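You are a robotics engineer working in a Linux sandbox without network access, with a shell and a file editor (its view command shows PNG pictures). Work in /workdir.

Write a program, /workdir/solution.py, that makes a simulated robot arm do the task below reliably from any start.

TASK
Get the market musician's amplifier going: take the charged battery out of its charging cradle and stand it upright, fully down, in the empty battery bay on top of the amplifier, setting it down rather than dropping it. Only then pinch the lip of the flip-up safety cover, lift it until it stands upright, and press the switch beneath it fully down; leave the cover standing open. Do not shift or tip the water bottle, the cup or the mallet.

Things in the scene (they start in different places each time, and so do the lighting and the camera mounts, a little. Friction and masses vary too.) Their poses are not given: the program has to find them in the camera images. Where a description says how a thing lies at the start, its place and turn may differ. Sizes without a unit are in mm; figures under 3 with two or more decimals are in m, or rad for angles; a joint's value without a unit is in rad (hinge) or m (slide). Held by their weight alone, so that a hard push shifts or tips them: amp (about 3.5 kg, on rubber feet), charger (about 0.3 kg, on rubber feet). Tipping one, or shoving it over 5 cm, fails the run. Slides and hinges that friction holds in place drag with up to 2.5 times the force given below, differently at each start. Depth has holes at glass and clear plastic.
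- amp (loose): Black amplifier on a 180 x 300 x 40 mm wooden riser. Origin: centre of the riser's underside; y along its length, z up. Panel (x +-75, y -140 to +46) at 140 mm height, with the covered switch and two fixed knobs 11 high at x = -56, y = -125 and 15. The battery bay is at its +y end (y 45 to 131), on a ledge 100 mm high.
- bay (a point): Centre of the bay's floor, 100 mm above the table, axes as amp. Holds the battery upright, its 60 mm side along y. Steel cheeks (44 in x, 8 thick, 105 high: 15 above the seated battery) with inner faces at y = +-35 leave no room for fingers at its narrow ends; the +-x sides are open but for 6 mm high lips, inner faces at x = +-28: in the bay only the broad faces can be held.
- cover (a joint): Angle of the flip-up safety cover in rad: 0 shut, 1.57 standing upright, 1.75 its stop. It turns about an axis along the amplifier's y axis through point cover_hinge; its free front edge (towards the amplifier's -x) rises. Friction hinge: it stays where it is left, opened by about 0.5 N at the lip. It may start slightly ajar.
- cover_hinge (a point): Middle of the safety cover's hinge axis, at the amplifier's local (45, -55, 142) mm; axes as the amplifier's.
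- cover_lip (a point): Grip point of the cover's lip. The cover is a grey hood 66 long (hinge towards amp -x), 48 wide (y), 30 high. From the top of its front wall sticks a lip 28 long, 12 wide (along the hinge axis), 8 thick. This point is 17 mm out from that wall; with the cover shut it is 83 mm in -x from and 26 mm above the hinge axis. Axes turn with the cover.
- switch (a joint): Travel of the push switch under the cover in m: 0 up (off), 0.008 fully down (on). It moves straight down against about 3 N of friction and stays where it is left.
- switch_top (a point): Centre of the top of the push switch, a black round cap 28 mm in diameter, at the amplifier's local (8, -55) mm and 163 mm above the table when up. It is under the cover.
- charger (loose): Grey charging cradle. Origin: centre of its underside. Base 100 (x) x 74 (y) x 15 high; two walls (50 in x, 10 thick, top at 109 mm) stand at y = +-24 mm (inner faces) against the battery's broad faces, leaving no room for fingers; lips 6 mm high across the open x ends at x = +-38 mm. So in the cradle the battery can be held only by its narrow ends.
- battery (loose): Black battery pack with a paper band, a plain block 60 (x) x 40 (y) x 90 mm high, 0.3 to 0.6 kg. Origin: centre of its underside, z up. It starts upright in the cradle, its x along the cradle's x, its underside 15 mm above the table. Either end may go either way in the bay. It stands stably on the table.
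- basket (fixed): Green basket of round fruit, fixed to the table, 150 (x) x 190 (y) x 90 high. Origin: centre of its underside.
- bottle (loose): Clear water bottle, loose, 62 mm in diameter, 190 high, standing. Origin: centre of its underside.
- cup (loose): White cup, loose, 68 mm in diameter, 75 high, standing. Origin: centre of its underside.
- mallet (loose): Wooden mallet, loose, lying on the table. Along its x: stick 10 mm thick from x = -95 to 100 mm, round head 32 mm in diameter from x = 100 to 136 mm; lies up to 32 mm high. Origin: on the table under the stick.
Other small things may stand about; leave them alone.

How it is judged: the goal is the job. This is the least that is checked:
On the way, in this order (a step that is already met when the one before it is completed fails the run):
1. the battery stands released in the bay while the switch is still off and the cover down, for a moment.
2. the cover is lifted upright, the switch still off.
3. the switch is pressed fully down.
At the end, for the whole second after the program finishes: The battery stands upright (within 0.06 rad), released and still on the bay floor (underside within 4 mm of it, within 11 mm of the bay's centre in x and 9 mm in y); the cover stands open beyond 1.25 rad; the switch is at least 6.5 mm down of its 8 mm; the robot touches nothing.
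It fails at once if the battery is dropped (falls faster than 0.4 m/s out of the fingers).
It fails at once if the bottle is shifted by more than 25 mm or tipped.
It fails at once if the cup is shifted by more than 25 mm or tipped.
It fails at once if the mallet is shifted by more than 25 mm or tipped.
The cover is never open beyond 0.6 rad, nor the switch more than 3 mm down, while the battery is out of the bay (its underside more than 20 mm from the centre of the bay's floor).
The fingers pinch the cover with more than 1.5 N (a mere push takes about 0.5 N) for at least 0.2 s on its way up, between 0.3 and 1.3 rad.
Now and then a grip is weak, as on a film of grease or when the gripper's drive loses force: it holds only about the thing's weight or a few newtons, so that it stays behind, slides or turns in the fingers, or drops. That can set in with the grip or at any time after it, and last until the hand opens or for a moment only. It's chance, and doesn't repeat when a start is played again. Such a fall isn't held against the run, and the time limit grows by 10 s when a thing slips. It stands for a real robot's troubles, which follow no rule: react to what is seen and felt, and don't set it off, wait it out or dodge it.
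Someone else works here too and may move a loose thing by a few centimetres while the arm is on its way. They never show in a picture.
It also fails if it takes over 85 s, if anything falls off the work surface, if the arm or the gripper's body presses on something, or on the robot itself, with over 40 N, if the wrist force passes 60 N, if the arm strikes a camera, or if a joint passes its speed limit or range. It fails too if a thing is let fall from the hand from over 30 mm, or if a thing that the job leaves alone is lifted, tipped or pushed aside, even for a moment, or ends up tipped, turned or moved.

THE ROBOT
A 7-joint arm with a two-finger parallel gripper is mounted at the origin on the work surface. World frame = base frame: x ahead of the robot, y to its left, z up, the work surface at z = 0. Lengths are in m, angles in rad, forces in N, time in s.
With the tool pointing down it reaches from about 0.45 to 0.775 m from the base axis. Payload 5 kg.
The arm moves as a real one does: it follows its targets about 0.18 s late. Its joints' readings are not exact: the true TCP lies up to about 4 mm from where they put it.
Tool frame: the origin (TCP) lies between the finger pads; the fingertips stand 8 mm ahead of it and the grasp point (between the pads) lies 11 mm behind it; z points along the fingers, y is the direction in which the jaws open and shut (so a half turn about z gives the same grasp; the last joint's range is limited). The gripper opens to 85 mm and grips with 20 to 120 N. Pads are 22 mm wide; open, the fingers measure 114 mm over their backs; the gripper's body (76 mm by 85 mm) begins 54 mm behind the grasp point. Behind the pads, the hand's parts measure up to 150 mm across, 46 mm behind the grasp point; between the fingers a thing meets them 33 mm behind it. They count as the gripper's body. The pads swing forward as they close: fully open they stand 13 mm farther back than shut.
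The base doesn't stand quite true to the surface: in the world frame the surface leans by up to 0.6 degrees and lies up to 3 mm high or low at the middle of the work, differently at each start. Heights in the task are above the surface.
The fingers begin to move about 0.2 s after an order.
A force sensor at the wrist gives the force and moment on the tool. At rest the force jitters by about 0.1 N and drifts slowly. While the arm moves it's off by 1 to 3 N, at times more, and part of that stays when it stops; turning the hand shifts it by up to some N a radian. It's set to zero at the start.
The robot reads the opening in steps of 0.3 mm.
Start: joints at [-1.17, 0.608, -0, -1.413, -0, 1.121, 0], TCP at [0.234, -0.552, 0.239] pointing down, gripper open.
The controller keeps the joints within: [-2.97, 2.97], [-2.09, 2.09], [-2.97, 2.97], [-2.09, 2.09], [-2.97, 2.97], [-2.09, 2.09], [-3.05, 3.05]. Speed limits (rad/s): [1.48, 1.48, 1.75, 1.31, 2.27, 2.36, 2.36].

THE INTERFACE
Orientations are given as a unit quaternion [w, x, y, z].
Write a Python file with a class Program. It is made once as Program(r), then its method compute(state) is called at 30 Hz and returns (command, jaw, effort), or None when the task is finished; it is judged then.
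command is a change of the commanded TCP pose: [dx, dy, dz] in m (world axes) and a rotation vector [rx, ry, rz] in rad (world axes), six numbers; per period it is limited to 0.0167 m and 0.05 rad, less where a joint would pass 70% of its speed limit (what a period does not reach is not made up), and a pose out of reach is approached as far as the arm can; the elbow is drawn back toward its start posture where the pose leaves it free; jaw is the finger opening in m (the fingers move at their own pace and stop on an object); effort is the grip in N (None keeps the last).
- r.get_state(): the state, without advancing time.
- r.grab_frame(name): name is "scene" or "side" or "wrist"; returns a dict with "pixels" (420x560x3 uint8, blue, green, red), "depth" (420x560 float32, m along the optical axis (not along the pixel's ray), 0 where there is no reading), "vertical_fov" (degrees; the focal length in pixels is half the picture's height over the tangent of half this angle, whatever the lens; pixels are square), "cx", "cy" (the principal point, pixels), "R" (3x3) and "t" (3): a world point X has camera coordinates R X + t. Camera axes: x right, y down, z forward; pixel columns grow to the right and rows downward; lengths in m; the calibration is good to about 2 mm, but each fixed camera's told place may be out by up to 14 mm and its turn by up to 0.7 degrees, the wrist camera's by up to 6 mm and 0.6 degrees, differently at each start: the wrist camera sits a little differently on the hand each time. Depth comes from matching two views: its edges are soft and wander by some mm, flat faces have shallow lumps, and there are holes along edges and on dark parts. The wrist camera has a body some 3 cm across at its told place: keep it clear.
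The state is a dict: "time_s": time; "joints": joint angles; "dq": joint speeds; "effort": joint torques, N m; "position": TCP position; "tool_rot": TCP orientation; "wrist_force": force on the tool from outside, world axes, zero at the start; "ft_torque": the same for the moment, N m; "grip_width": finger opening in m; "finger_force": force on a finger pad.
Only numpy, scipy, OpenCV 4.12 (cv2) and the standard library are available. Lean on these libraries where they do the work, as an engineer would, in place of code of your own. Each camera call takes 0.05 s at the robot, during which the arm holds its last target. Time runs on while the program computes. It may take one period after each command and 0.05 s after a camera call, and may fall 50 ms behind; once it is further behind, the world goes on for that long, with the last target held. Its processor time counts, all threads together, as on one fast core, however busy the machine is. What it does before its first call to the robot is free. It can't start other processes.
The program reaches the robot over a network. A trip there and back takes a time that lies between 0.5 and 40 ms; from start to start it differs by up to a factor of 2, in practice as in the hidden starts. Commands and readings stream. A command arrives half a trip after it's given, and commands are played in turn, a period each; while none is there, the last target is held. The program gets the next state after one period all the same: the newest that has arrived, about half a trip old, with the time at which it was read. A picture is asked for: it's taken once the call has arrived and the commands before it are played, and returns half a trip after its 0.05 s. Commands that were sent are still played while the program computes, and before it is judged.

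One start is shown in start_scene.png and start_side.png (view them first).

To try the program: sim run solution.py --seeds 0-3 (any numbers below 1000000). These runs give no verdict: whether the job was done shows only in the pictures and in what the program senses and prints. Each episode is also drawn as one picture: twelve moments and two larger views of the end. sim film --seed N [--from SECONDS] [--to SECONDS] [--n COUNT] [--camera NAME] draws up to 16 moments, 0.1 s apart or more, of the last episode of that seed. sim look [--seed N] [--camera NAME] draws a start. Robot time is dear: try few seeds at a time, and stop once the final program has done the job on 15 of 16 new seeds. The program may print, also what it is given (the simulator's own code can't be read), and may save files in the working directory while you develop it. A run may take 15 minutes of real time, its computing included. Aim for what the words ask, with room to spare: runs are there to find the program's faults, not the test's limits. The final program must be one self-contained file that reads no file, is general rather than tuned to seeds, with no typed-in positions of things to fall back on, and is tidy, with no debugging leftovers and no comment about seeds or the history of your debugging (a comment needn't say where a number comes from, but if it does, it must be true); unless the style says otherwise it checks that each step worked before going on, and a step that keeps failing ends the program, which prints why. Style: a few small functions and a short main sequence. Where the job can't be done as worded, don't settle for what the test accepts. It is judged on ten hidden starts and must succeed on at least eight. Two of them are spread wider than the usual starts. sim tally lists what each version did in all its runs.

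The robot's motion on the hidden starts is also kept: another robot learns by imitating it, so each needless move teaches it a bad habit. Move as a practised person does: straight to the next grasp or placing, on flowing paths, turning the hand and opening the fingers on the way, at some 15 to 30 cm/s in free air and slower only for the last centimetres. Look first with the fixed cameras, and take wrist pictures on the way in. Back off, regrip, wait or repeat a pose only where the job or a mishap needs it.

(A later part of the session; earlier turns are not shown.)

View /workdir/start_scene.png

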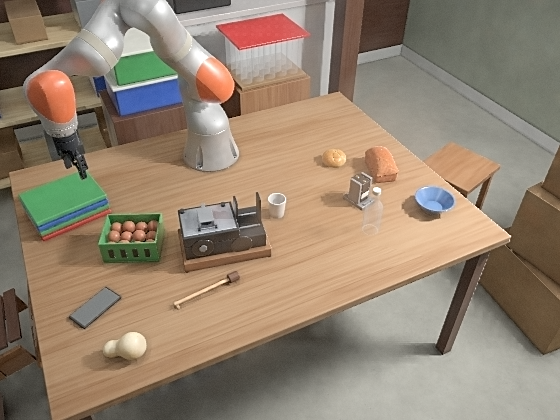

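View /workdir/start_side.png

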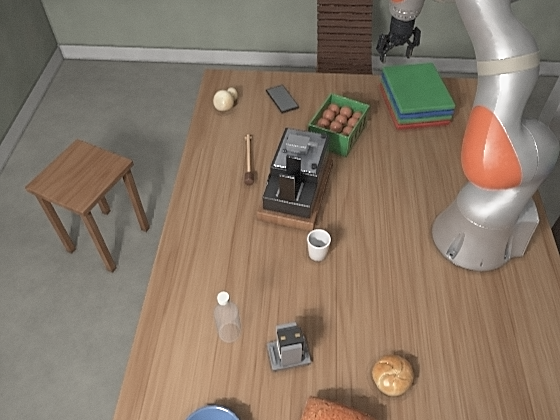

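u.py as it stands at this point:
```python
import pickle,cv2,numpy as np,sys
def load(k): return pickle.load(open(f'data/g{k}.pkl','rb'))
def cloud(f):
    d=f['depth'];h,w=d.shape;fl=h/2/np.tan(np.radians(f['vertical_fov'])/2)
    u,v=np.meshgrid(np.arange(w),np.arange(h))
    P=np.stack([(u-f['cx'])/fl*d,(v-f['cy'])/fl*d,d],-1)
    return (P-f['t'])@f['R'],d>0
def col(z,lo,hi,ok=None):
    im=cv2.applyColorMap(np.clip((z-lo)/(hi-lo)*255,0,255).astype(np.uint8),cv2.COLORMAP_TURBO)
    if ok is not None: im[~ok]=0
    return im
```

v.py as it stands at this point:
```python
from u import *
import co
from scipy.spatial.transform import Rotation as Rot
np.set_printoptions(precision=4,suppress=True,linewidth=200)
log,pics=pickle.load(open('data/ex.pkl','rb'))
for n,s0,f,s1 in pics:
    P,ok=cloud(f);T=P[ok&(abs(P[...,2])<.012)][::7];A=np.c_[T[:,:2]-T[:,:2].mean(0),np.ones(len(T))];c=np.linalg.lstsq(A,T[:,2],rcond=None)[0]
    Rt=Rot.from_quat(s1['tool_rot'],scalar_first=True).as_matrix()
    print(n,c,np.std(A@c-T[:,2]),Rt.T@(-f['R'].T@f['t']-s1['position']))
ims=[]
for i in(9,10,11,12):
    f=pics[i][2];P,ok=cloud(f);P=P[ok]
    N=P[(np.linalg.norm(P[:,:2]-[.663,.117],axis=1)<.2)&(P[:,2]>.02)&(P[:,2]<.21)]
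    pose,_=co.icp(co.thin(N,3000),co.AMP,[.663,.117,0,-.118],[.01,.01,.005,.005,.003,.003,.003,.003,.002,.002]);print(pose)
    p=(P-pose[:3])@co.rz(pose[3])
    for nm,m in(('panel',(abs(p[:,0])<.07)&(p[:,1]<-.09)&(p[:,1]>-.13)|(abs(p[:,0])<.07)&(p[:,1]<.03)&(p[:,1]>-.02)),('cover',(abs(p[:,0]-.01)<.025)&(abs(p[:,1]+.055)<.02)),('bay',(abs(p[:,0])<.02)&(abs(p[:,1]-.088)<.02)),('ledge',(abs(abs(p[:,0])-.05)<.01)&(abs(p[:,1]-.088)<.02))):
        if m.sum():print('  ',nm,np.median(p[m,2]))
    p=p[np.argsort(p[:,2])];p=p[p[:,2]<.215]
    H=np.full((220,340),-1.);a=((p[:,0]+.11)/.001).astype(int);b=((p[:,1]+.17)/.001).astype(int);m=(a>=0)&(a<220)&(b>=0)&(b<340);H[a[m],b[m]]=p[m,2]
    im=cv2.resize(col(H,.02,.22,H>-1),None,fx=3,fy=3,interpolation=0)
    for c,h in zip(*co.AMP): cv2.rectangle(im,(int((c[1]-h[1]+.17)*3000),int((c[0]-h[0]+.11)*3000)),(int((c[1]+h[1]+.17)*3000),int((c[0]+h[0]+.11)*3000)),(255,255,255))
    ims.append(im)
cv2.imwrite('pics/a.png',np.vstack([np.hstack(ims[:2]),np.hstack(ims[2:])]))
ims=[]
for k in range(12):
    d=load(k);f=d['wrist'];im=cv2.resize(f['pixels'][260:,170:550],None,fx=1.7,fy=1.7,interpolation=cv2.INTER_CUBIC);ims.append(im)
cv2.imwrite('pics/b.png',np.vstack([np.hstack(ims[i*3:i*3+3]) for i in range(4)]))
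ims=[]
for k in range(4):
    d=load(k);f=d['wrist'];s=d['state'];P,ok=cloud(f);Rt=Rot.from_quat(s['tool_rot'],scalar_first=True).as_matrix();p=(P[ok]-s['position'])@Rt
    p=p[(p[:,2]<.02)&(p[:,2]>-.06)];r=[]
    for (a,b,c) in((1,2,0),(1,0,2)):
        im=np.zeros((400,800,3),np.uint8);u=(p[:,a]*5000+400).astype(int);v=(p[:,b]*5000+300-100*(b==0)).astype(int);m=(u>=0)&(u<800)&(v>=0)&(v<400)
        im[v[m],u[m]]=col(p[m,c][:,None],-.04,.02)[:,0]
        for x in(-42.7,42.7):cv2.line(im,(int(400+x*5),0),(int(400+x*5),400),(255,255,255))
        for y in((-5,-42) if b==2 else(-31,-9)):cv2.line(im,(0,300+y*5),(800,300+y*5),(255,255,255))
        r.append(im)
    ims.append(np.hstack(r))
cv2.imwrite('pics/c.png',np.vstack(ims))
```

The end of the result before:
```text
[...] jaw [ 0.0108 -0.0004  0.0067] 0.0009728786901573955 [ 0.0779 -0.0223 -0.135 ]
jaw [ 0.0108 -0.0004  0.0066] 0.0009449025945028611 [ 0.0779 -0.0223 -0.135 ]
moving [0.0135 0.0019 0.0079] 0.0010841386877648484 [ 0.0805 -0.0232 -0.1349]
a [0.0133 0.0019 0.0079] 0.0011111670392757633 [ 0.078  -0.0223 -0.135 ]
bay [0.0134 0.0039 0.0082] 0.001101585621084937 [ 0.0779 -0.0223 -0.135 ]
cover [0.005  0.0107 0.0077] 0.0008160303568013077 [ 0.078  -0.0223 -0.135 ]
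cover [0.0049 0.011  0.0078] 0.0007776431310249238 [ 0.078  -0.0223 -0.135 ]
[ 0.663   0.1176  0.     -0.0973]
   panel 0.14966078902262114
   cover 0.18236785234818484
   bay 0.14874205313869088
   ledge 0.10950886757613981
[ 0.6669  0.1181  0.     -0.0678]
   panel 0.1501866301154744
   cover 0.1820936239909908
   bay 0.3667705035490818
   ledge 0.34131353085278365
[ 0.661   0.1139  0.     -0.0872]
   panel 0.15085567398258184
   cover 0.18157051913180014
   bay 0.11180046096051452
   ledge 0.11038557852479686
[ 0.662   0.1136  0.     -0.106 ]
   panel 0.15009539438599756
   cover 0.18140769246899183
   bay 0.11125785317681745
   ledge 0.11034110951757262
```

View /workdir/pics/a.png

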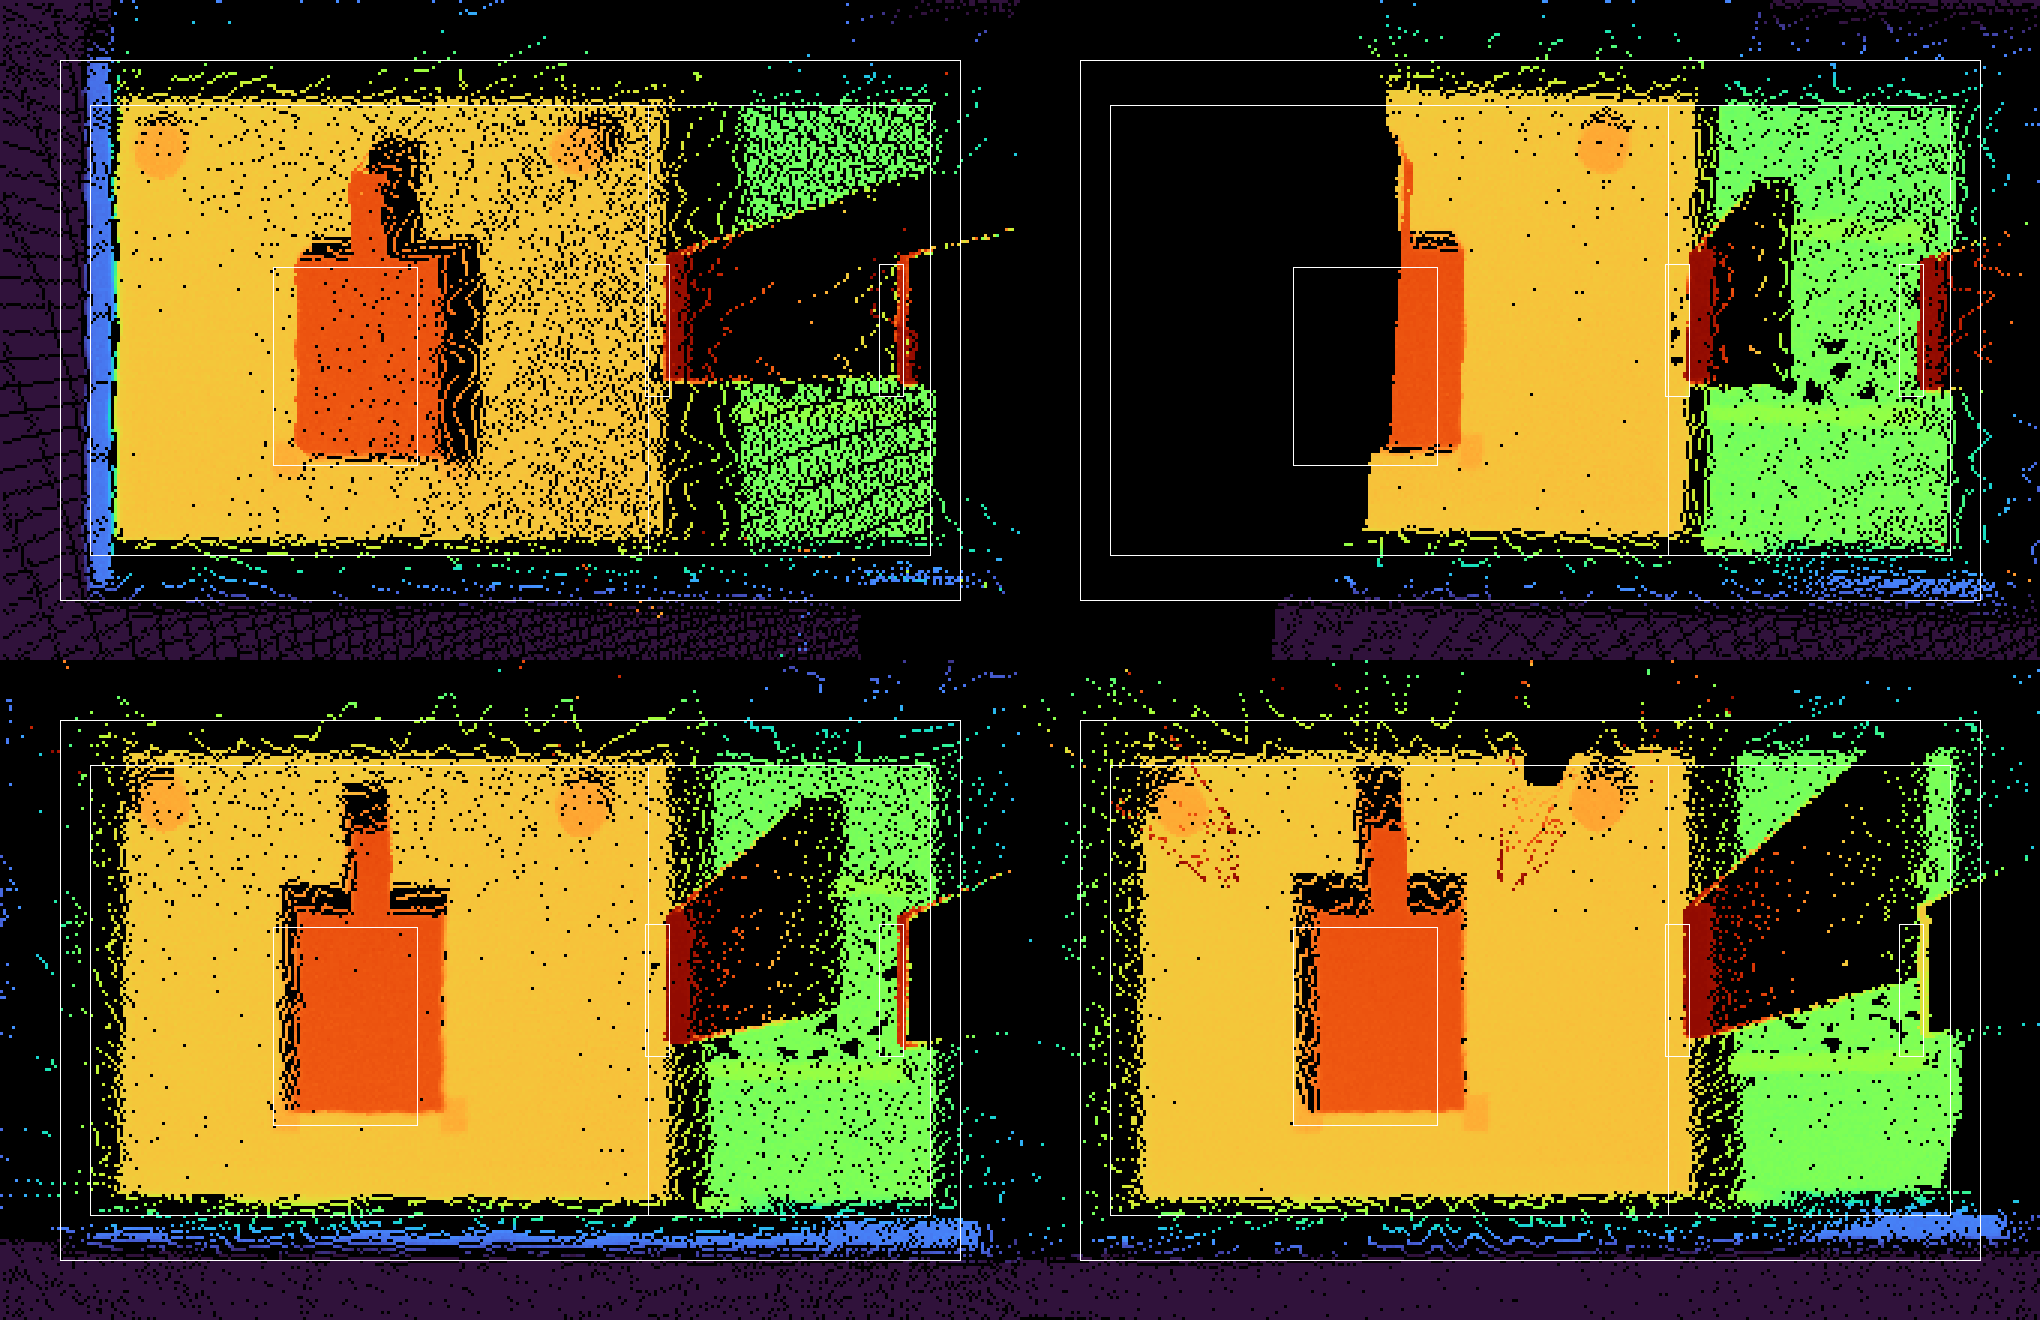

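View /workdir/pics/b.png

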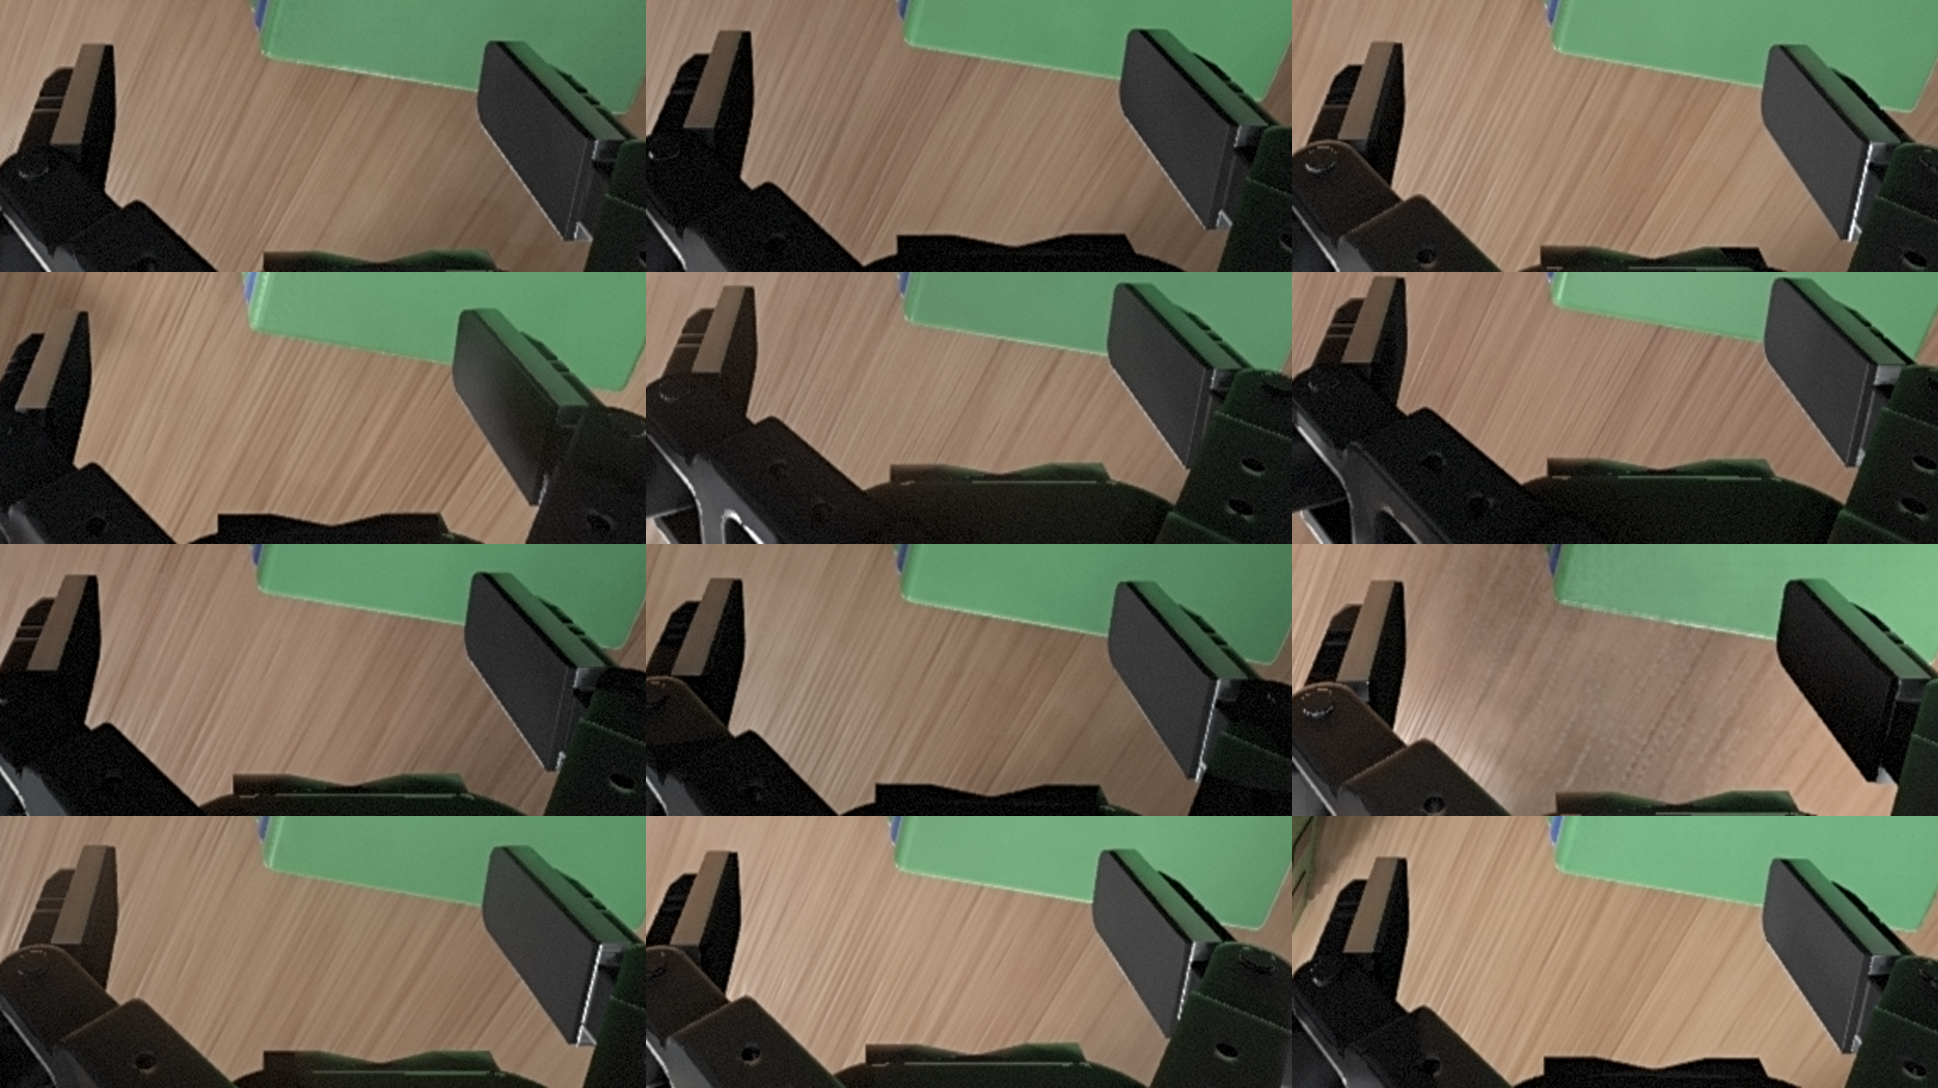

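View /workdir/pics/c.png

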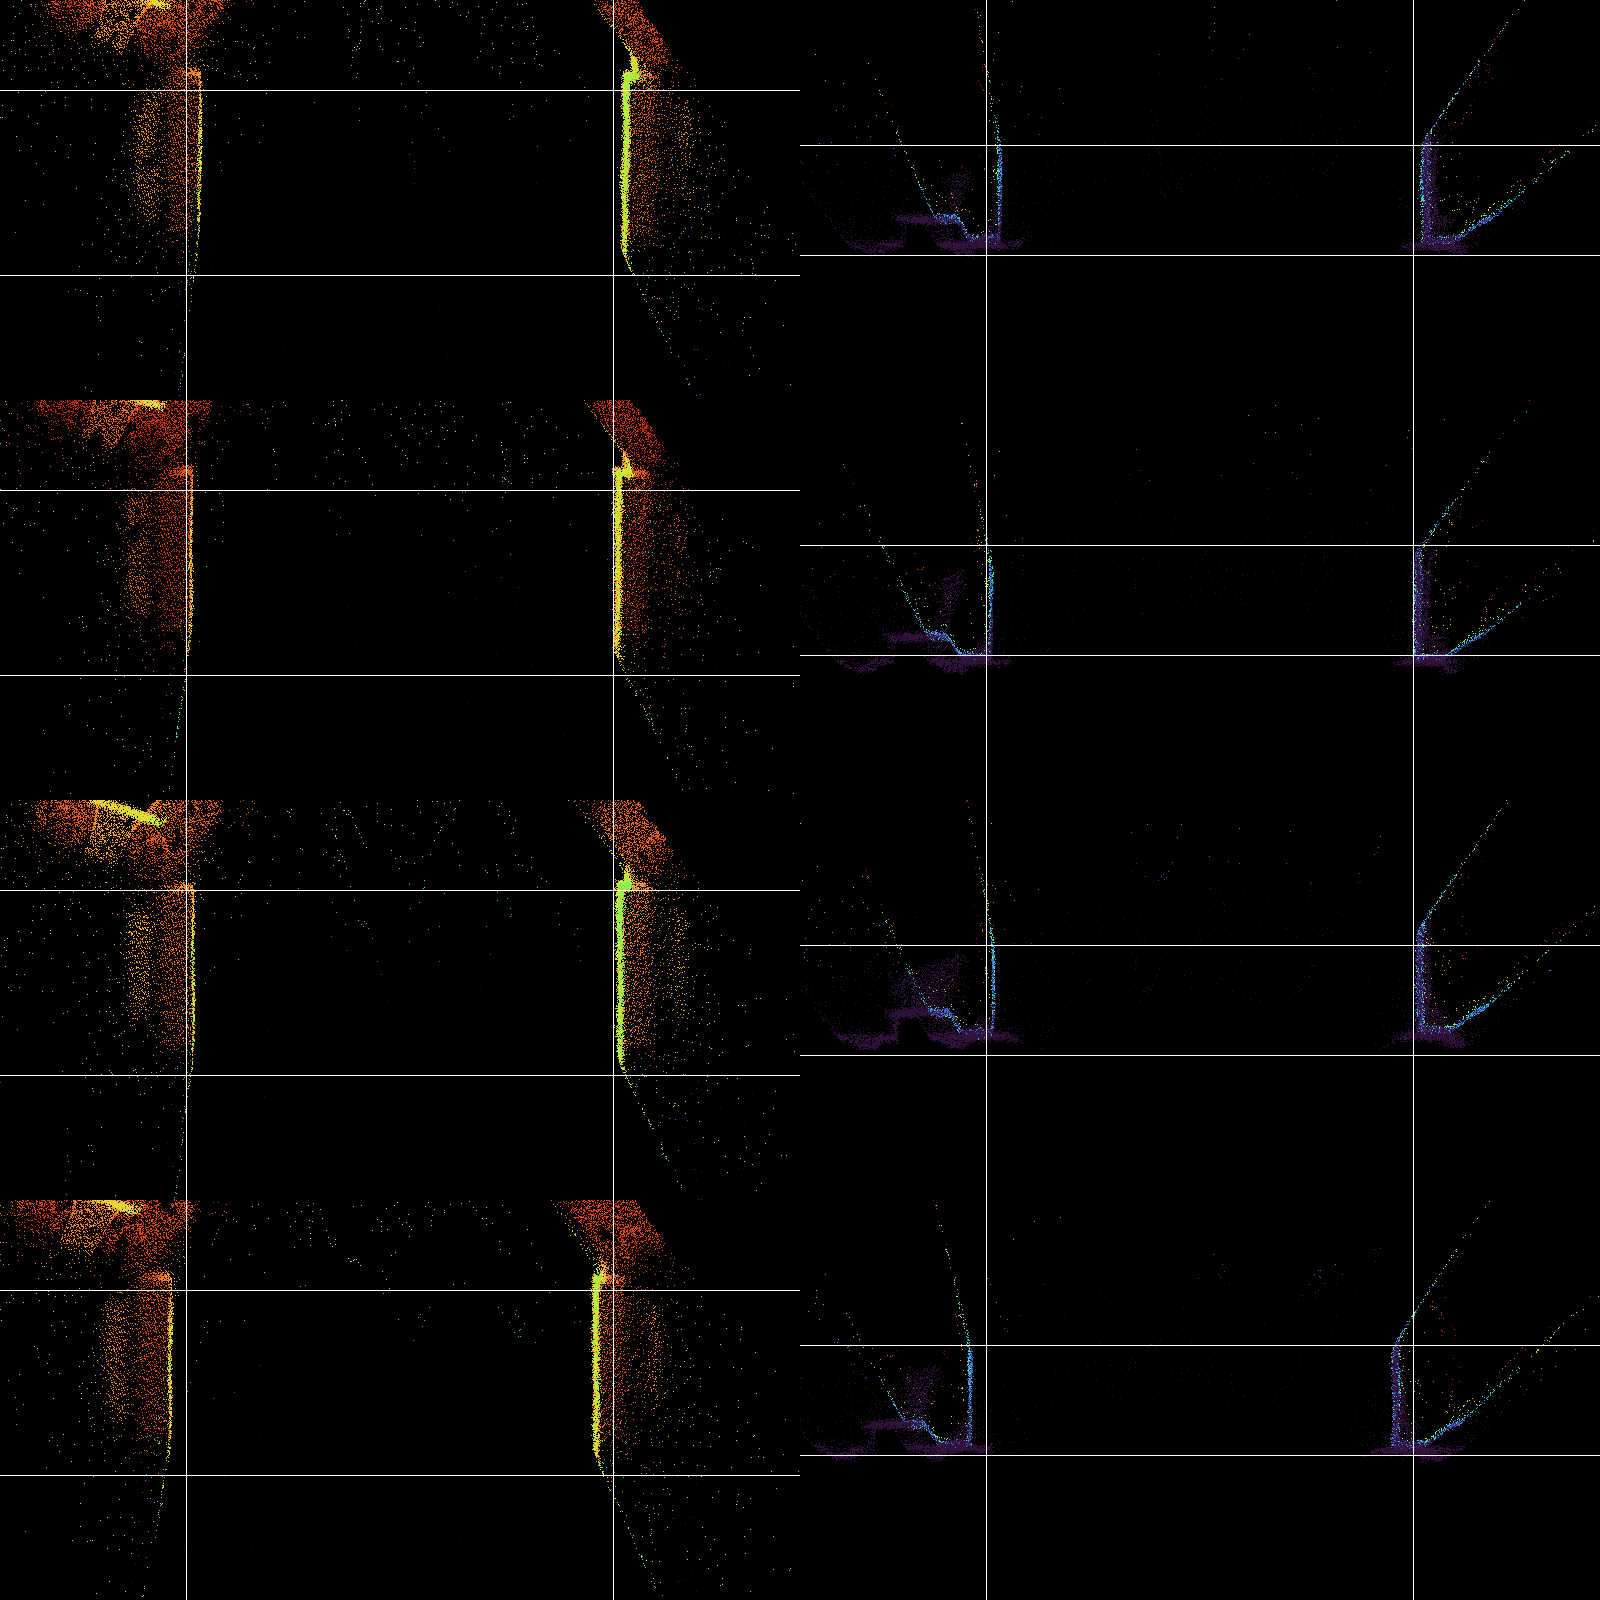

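```bash
cd /workdir; cat > p1.py <<'E'
"""Battery from its cradle into the amplifier's bay, safety cover up, switch down.

The cradle admits fingers only at the battery's narrow ends and the bay only at its broad
faces, so the battery is stood on a free patch of table and regripped on the way.
A placement is (x, y, z, yaw) in the world frame; units are m, rad, N and s.
"""
import cv2
import numpy as np
from scipy import ndimage
from scipy.optimize import least_squares
from scipy.spatial.transform import Rotation


def boxes(*rows):
    """Centres and half sizes of boxes given as (low, high) mm per axis."""
    b = np.array(rows, float).reshape(len(rows), -1, 2) / 1000
    return b.mean(2), (b[..., 1] - b[..., 0]) / 2


# Solid models, and outlines of level faces by their height.
AMP = boxes((-90, 90, -150, 150, 0, 40), (-75, 75, -140, 46, 40, 140), (-75, 75, 46, 140, 40, 100),
            (-22, 22, 45, 53, 100, 205), (-22, 22, 123, 131, 100, 205), (-21, 45, -79, -31, 140, 172))
AMP_FACES = {0.140: boxes((-75, 75, -140, 46)), 0.205: boxes((-22, 22, 45, 53), (-22, 22, 123, 131))}
CRADLE = boxes((-50, 50, -37, 37, 0, 15), (-25, 25, -34, 34, 15, 109), (-30, 30, -20, 20, 15, 105))
CRADLE_TOP = boxes((-25, 25, -34, 34), (-30, 30, -20, 20))
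COVER = boxes((-66, 0, -24, 24, 0, 30), (-94, -66, -6, 6, 22, 30))  # about the hinge
PADS = boxes((-11, 11, 42.5, 50, -42.5, -5), (-11, 11, -50, -42.5, -42.5, -5))  # open, tool frame
BAY = np.array([0, 0.088, 0.100])
HINGE = np.array([0.045, -0.055, 0.142])
SWITCH = np.array([0.008, -0.055, 0.163])
LIP = np.array([-0.085, 0, 0.026])
BATTERY_LONG, BATTERY_WIDE, BATTERY_HIGH = 0.060, 0.040, 0.090
UP = np.array([0, 0, 1.0])
CELL, MAP_CORNER, MAP_SHAPE = 0.01, np.array([0.1, -0.8]), (85, 160)


class Mishap(Exception):
    """A step did not work; the message says why."""


# ---------------------------------------------------------------- geometry

def rot_z(a):
    return np.array([[np.cos(a), -np.sin(a), 0], [np.sin(a), np.cos(a), 0], [0, 0, 1]])


def rot_y(a):
    return np.array([[np.cos(a), 0, np.sin(a)], [0, 1, 0], [-np.sin(a), 0, np.cos(a)]])


def wrap(a, period=2 * np.pi):
    return (a + period / 2) % period - period / 2


def to_world(place, point):
    return place[:3] + rot_z(place[3]) @ point


def to_local(place, points):
    return (points - place[:3]) @ rot_z(place[3])


def distance(points, model):
    """Signed distance of each point from a union of boxes (or rectangles)."""
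    centre, half = model
    q = np.abs(points[:, None, :centre.shape[1]] - centre) - half
    return (np.linalg.norm(np.maximum(q, 0), axis=2) + np.minimum(q.max(2), 0)).min(1)


def thin(points, count):
    return points[np.linspace(0, len(points) - 1, min(count, len(points))).astype(int)]


def fit(residuals, guess, scale, steps=12):
    """Robust least squares: the parameters, and how well the data agree with them (0 to 1)."""
    best = least_squares(residuals, guess, loss="cauchy", f_scale=scale, max_nfev=steps, ftol=1e-4)
    return best.x, np.mean(1 / (1 + (best.fun / scale) ** 2))


def fit_place(pairs, guesses, scale, steps=12):
    """The best (x, y, 0, yaw) that lays each model onto its points, from (x, y, yaw) guesses."""
    def residuals(v):
        place = np.insert(v, 2, 0)
        return np.concatenate([distance(to_local(place, p), model) for p, model in pairs])
    v, score = max((fit(residuals, g, scale, steps) for g in guesses), key=lambda f: f[1])
    return np.array([v[0], v[1], 0, wrap(v[2])]), score


# ---------------------------------------------------------------- seeing

class View:
    """One depth picture as world x, y and height above the table (NaN in holes)."""

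    def __init__(self, frame, shift=(0, 0, 0)):
        depth = cv2.medianBlur(frame["depth"], 3)
        depth[depth == 0] = np.nan
        rows, cols = depth.shape
        focal = rows / 2 / np.tan(np.radians(frame["vertical_fov"]) / 2)
        u = ((np.arange(cols) - frame["cx"]) / focal).astype(np.float32)
        v = ((np.arange(rows) - frame["cy"]) / focal).astype(np.float32)
        rays = cv2.merge([depth * u, depth * v[:, None], depth])
        self.pixels = frame["pixels"]
        self.world = cv2.transform(rays, np.c_[frame["R"].T, shift - frame["R"].T @ frame["t"]])
        self.plane = self.fit_table()
        level = np.array([[1, 0, 0, 0], [0, 1, 0, 0], [-self.plane[0], -self.plane[1], 1, -self.plane[2]]])
        self.points = cv2.transform(self.world, level)
        self.height = np.ascontiguousarray(self.points[..., 2])

    def fit_table(self):
        p = self.world[::6, ::6].reshape(-1, 3).astype(float)
        p = p[np.abs(p[:, 2]) < 0.05]
        if len(p) < 100:
            raise Mishap("the table is not in view")
        a, plane = np.c_[p[:, :2], np.ones(len(p))], np.array([0, 0, np.percentile(p[:, 2], 35)])
        for tolerance in (0.02, 0.01, 0.006, 0.006):
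            on = np.abs(a @ plane - p[:, 2]) < tolerance
            plane = np.linalg.lstsq(a[on], p[on, 2], rcond=None)[0]
        return plane

    def on_table(self, place):
        """The placement with its height measured in the world frame."""
        return place + [0, 0, self.plane @ [place[0], place[1], 1], 0]

    def band(self, low, high):
        return ((self.height > low) & (self.height < high)).astype(np.uint8)

    def rim(self, low, high):
        """Mask of the edges at which a face between these heights drops off, unhidden."""
        def near(mask, size):
            return cv2.dilate(mask.astype(np.uint8), np.ones((size, size), np.uint8)) > 0
        face = self.band(low, high)
        solid = cv2.morphologyEx(face, cv2.MORPH_CLOSE, np.ones((5, 5), np.uint8))
        return ((face > 0) & near(solid == 0, 3) & near(self.height < low - 0.004, 7)
                & ~near(self.height > high + 0.003, 9))

    def cloud(self):
        """Points over the work area, without the robot's base and arm."""
        p = self.points[self.band(-0.02, 0.22) > 0]
        inside = ((p[:, :2] > MAP_CORNER) & (p[:, :2] < MAP_CORNER + CELL * np.array(MAP_SHAPE))).all(1)
        return p[inside & (np.hypot(p[:, 0], p[:, 1]) > 0.25)].astype(float)


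def cells(points):
    """Map indices of points."""
    ij = ((points[..., :2] - MAP_CORNER) / CELL).astype(int)
    return np.clip(ij[..., 0], 0, MAP_SHAPE[0] - 1), np.clip(ij[..., 1], 0, MAP_SHAPE[1] - 1)


def counts(points):
    return np.bincount(np.ravel_multi_index(cells(points), MAP_SHAPE),
                       minlength=np.prod(MAP_SHAPE)).reshape(MAP_SHAPE)


def clusters(points):
    """Groups of points that hang together as seen from above, largest first."""
    labels, n = ndimage.label(counts(points) > 1)
    label = labels[cells(points)]
    groups = [points[label == k] for k in range(1, n + 1)]
    return sorted((g for g in groups if len(g) > 30), key=len, reverse=True)


def around(points, centre, radius):
    return points[np.hypot(points[:, 0] - centre[0], points[:, 1] - centre[1]) < radius]


def rectangle(points):
    """Centre, sorted side lengths and direction of the long side, as seen from above."""
    centre, size, angle = cv2.minAreaRect(points[:, :2].astype(np.float32))
    return np.array(centre), np.sort(size)[::-1], np.radians(angle + 90 * (size[1] > size[0]))


def survey_amp(cloud):
    """Rough placement of the amplifier, the largest thing of its height, in a fixed camera."""
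    tops = clusters(cloud[(cloud[:, 2] > 0.125) & (cloud[:, 2] < 0.18)])
    if not tops:
        raise Mishap("the amplifier is not to be seen")
    centre, _, angle = rectangle(tops[0])
    points = around(cloud[cloud[:, 2] > 0.02], centre, 0.22)
    guesses = [[*(centre + rot_z(a)[:2, 1] * 0.047), a] for a in angle + np.arange(4) * np.pi / 2]
    rough, _ = fit_place([(thin(points, 200), AMP)], guesses, 0.008, 5)
    return fit_place([(thin(points, 800), AMP)], [rough[[0, 1, 3]]], 0.005)[0]


def off_amp(points, amp):
    return (np.abs(to_local(amp, points)[:, :2]) > [0.10, 0.16]).any(1)


def survey_cradle(cloud, amp):
    """Rough placement of the cradle: of the things of its size, the one most like it."""
    cloud = cloud[cloud[:, 2] > 0.009]
    cloud = cloud[off_amp(cloud, amp)]
    found = []
    for top in clusters(cloud[(cloud[:, 2] > 0.085) & (cloud[:, 2] < 0.125)]):
        centre, size, _ = rectangle(top)
        if size[1] > 0.04 and size[0] < 0.125 and np.percentile(top[:, 2], 75) > 0.097:
            points = thin(around(cloud, centre, 0.07), 500)
            found.append(fit_place([(points, CRADLE)], [[*centre, a] for a in np.arange(4) * np.pi / 4], 0.004))
    if not found:
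        raise Mishap("the cradle is not to be seen")
    return max(found, key=lambda f: f[1])[0]


def camera_offset(view, position, turn):
    """How far the wrist camera sits from its told place (tool frame), judged by the open pads."""
    p = (view.world[view.height > position[2] - 0.05] - position) @ turn
    p = thin(p[distance(p, PADS) < 0.008], 1200)
    return fit(lambda v: distance(p + v, PADS), np.zeros(3), 0.0007, 30)[0]


def see_amp(view, guess):
    """Placement of the amplifier from the outlines of its panel and cheeks."""
    pairs = [(thin(around(view.points[view.rim(h - 0.003, h + 0.003)], guess, 0.22), 120), model)
             for h, model in AMP_FACES.items()]
    if len(pairs[0][0]) < 100:
        raise Mishap("the amplifier is not in view")
    rough, _ = fit_place(pairs[:1], [guess[[0, 1, 3]]], 0.015)
    amp, score = fit_place(pairs, [rough[[0, 1, 3]]], 0.0015)
    return view.on_table(amp), score


def see_cradled_battery(view, guess):
    """Placement of the battery in its cradle from the outline of its top and the walls."""
    tops = [t for t in clusters(around(view.points[view.band(0.101, 0.113) > 0], guess, 0.13))
            if 0.05 < rectangle(t)[1][1] < 0.085]
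    if not tops:
        raise Mishap("the cradle is not in view")
    centre, _, angle = rectangle(tops[0])
    rim = around(view.points[view.rim(0.101, 0.113)], centre, 0.05)
    place, score = fit_place([(thin(rim, 150), CRADLE_TOP)], [[*centre, angle], [*centre, angle + np.pi / 2]], 0.0015)
    return view.on_table(place + [0, 0, 0.015, 0]), score
E
cat > t.py <<'E'
from p1 import *
import p1,pickle,time
from u import load,col
np.set_printoptions(precision=4,suppress=True,linewidth=200)
ims=[];O=[]
for k in range(12):
    d=load(k);t=time.process_time();cl=[View(d[n]).cloud() for n in('scene','side')];t1=time.process_time()
    A=[survey_amp(c) for c in cl];amp=(A[0]+A[1])/2;C=np.vstack([c+(amp-a)[:3] for c,a in zip(cl,A)]);t2=time.process_time()
    cr=survey_cradle(C,amp);t3=time.process_time()
    s=d['state'];o=camera_offset(View(d['wrist']),s['position'],Rotation.from_quat(s['tool_rot'],scalar_first=True).as_matrix());O.append(o)
    print(k,amp,A[0]-A[1],cr,o*1000,np.diff([t,t1,t2,t3,time.process_time()]))
    n=counts(C);H=np.zeros(MAP_SHAPE);np.add.at(H,cells(C),C[:,2]);H/=np.maximum(n,1)
    ims.append(cv2.resize(col(H,-.005,.02,n>0),None,fx=4,fy=4,interpolation=0))
print(np.mean(O,0),np.std(O,0))
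cv2.imwrite('pics/a.png',np.vstack([np.hstack(ims[i*3:i*3+3]) for i in range(4)]))
log,pics=pickle.load(open('data/ex.pkl','rb'))
for n,s0,f,s1 in pics:
    Rt=Rotation.from_quat(s1['tool_rot'],scalar_first=True).as_matrix()
    t=time.process_time();v=View(f,Rt@O[0]);t1=time.process_time()
    if s0['time_s']<1: continue
    r=see_cradled_battery(v,np.array([.6,-.4,0,0])) if s0['time_s']<10 else see_amp(v,np.array([.68,.137,0,-.2]))
    print(n,r,t1-t,time.process_time()-t1)
E
OMP_NUM_THREADS=1 python3 t.py
```

View /workdir/pics/a.png

```text
0 [ 0.6511  0.1311  0.     -0.1127] [-0.0028  0.007   0.      0.01  ] [ 0.5909 -0.3829  0.      2.687 ] [ 2.9502 -2.6179  3.1634] [0.0225 0.0431 0.0383 0.0188]
1 [ 0.618  -0.1159  0.      0.0579] [-0.0056  0.0041  0.     -0.0059] [ 0.5319 -0.4263  0.     -0.0391] [-0.3707 -1.0296  3.3858] [0.0231 0.0479 0.0267 0.0197]
2 [ 0.6731  0.0722  0.     -0.2362] [-0.0199  0.0019  0.      0.0037] [ 0.464  -0.3155  0.     -0.2952] [ 4.6025 -1.4684  0.8741] [0.0157 0.048  0.0378 0.0183]
3 [0.5736 0.0205 0.     0.2573] [0.0136 0.0083 0.     0.0117] [ 0.4776  0.4147  0.     -0.062 ] [2.0395 3.3444 2.4593] [0.0167 0.0466 0.0322 0.0166]
4 [ 0.6646 -0.0672  0.     -0.2435] [-0.0107 -0.0016  0.     -0.0137] [ 0.6099 -0.3415  0.     -0.121 ] [-1.3126 -0.6824  3.7164] [0.019  0.042  0.035  0.0217]
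5 [ 0.5807  0.0743  0.     -0.1215] [-0.0119 -0.0127  0.      0.0236] [0.4013 0.3994 0.     2.6889] [-3.7694 -2.3101 -0.4506] [0.0221 0.0502 0.0352 0.0204]
6 [ 0.671   0.0185  0.     -0.1565] [-0.0144  0.0079  0.     -0.0079] [ 0.4313 -0.3701  0.     -0.1313] [-0.0005  1.0067  2.5591] [0.0172 0.0484 0.0345 0.0205]
7 [0.5373 0.1471 0.     0.179 ] [0.0273 0.0085 0.     0.0151] [0.5129 0.3728 0.     0.1461] [1.5982 1.5305 2.6876] [0.0208 0.0417 0.0363 0.0161]
8 [ 0.624  -0.0579  0.     -0.0753] [ 0.002  -0.0125  0.      0.0068] [ 0.6453  0.3011  0.     -0.0378] [ 0.0908 -2.7532  5.2057] [0.0178 0.0496 0.0334 0.0202]
9 [ 0.6752  0.0592  0.     -0.2602] [-0.0054 -0.0054  0.     -0.0423] [0.4198 0.2802 0.     2.4343] [ 0.1605 -3.1831  4.2564] [0.0159 0.045  0.0343 0.0198]
10 [ 0.6528  0.0235  0.     -0.2144] [ 0.0091 -0.0023  0.     -0.0006] [ 0.4025 -0.3778  0.     -0.1786] [3.5607 2.8267 3.204 ] [0.0159 0.0414 0.0358 0.0149]
11 [ 0.557  -0.0441  0.     -0.2823] [-0.0287 -0.0126  0.      0.0252] [0.3632 0.4085 0.     2.6328] [ 4.5105 -1.935   0.5158] [0.0165 0.042  0.0308 0.0155]
[ 0.0012 -0.0006  0.0026] [0.0024 0.0021 0.0015]
moving (array([ 0.6052, -0.3934,  0.0182,  2.7582]), np.float64(0.7050288101247596)) 0.007187153000000057 0.009788373999999989
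c25 (array([ 0.6054, -0.3932,  0.0182,  2.7343]), np.float64(0.6499637686139771)) 0.0045079820000000215 0.0077650230000001486
c15 (array([ 0.6038, -0.3925,  0.0178,  2.7645]), np.float64(0.6182606110002106)) 0.0019163409999998215 0.01168156400000031
jaw (array([ 0.6055, -0.3931,  0.0183,  2.749 ]), np.float64(0.5861397552530453)) 0.001933921000000005 0.006950803000000061
jaw (array([ 0.6057, -0.393 ,  0.0183,  2.7355]), np.float64(0.5849992683122245)) 0.0019277810000000173 0.005688461999999728
jaw (array([ 0.6057, -0.3934,  0.0183,  2.7437]), np.float64(0.5597728723980996)) 0.0019747409999997245 0.007725253000000265
jaw (array([ 0.6053, -0.3931,  0.0183,  2.7654]), np.float64(0.6159679813093701)) 0.0019337210000003324 0.008008813000000004
moving (array([ 0.6622,  0.1223,  0.0057, -0.0839]), np.float64(0.4994541921715364)) 0.0017108600000002028 0.007363012999999974
a (array([ 0.6631,  0.1222,  0.0058, -0.0909]), np.float64(0.512263334922573)) 0.001678210999999763 0.005952682000000209
bay (array([ 0.6652,  0.1224,  0.006 , -0.0912]), np.float64(0.6567018029138764)) 0.0016090209999997107 0.005783972000000137
cover (array([ 0.6593,  0.1236,  0.0062, -0.0966]), np.float64(0.6521727593208568)) 0.0016108710000000137 0.005544902000000018
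cover (array([ 0.6592,  0.1238,  0.006 , -0.0984]), np.float64(0.6832888701495923)) 0.001428991000000046 0.006231941999999879
```

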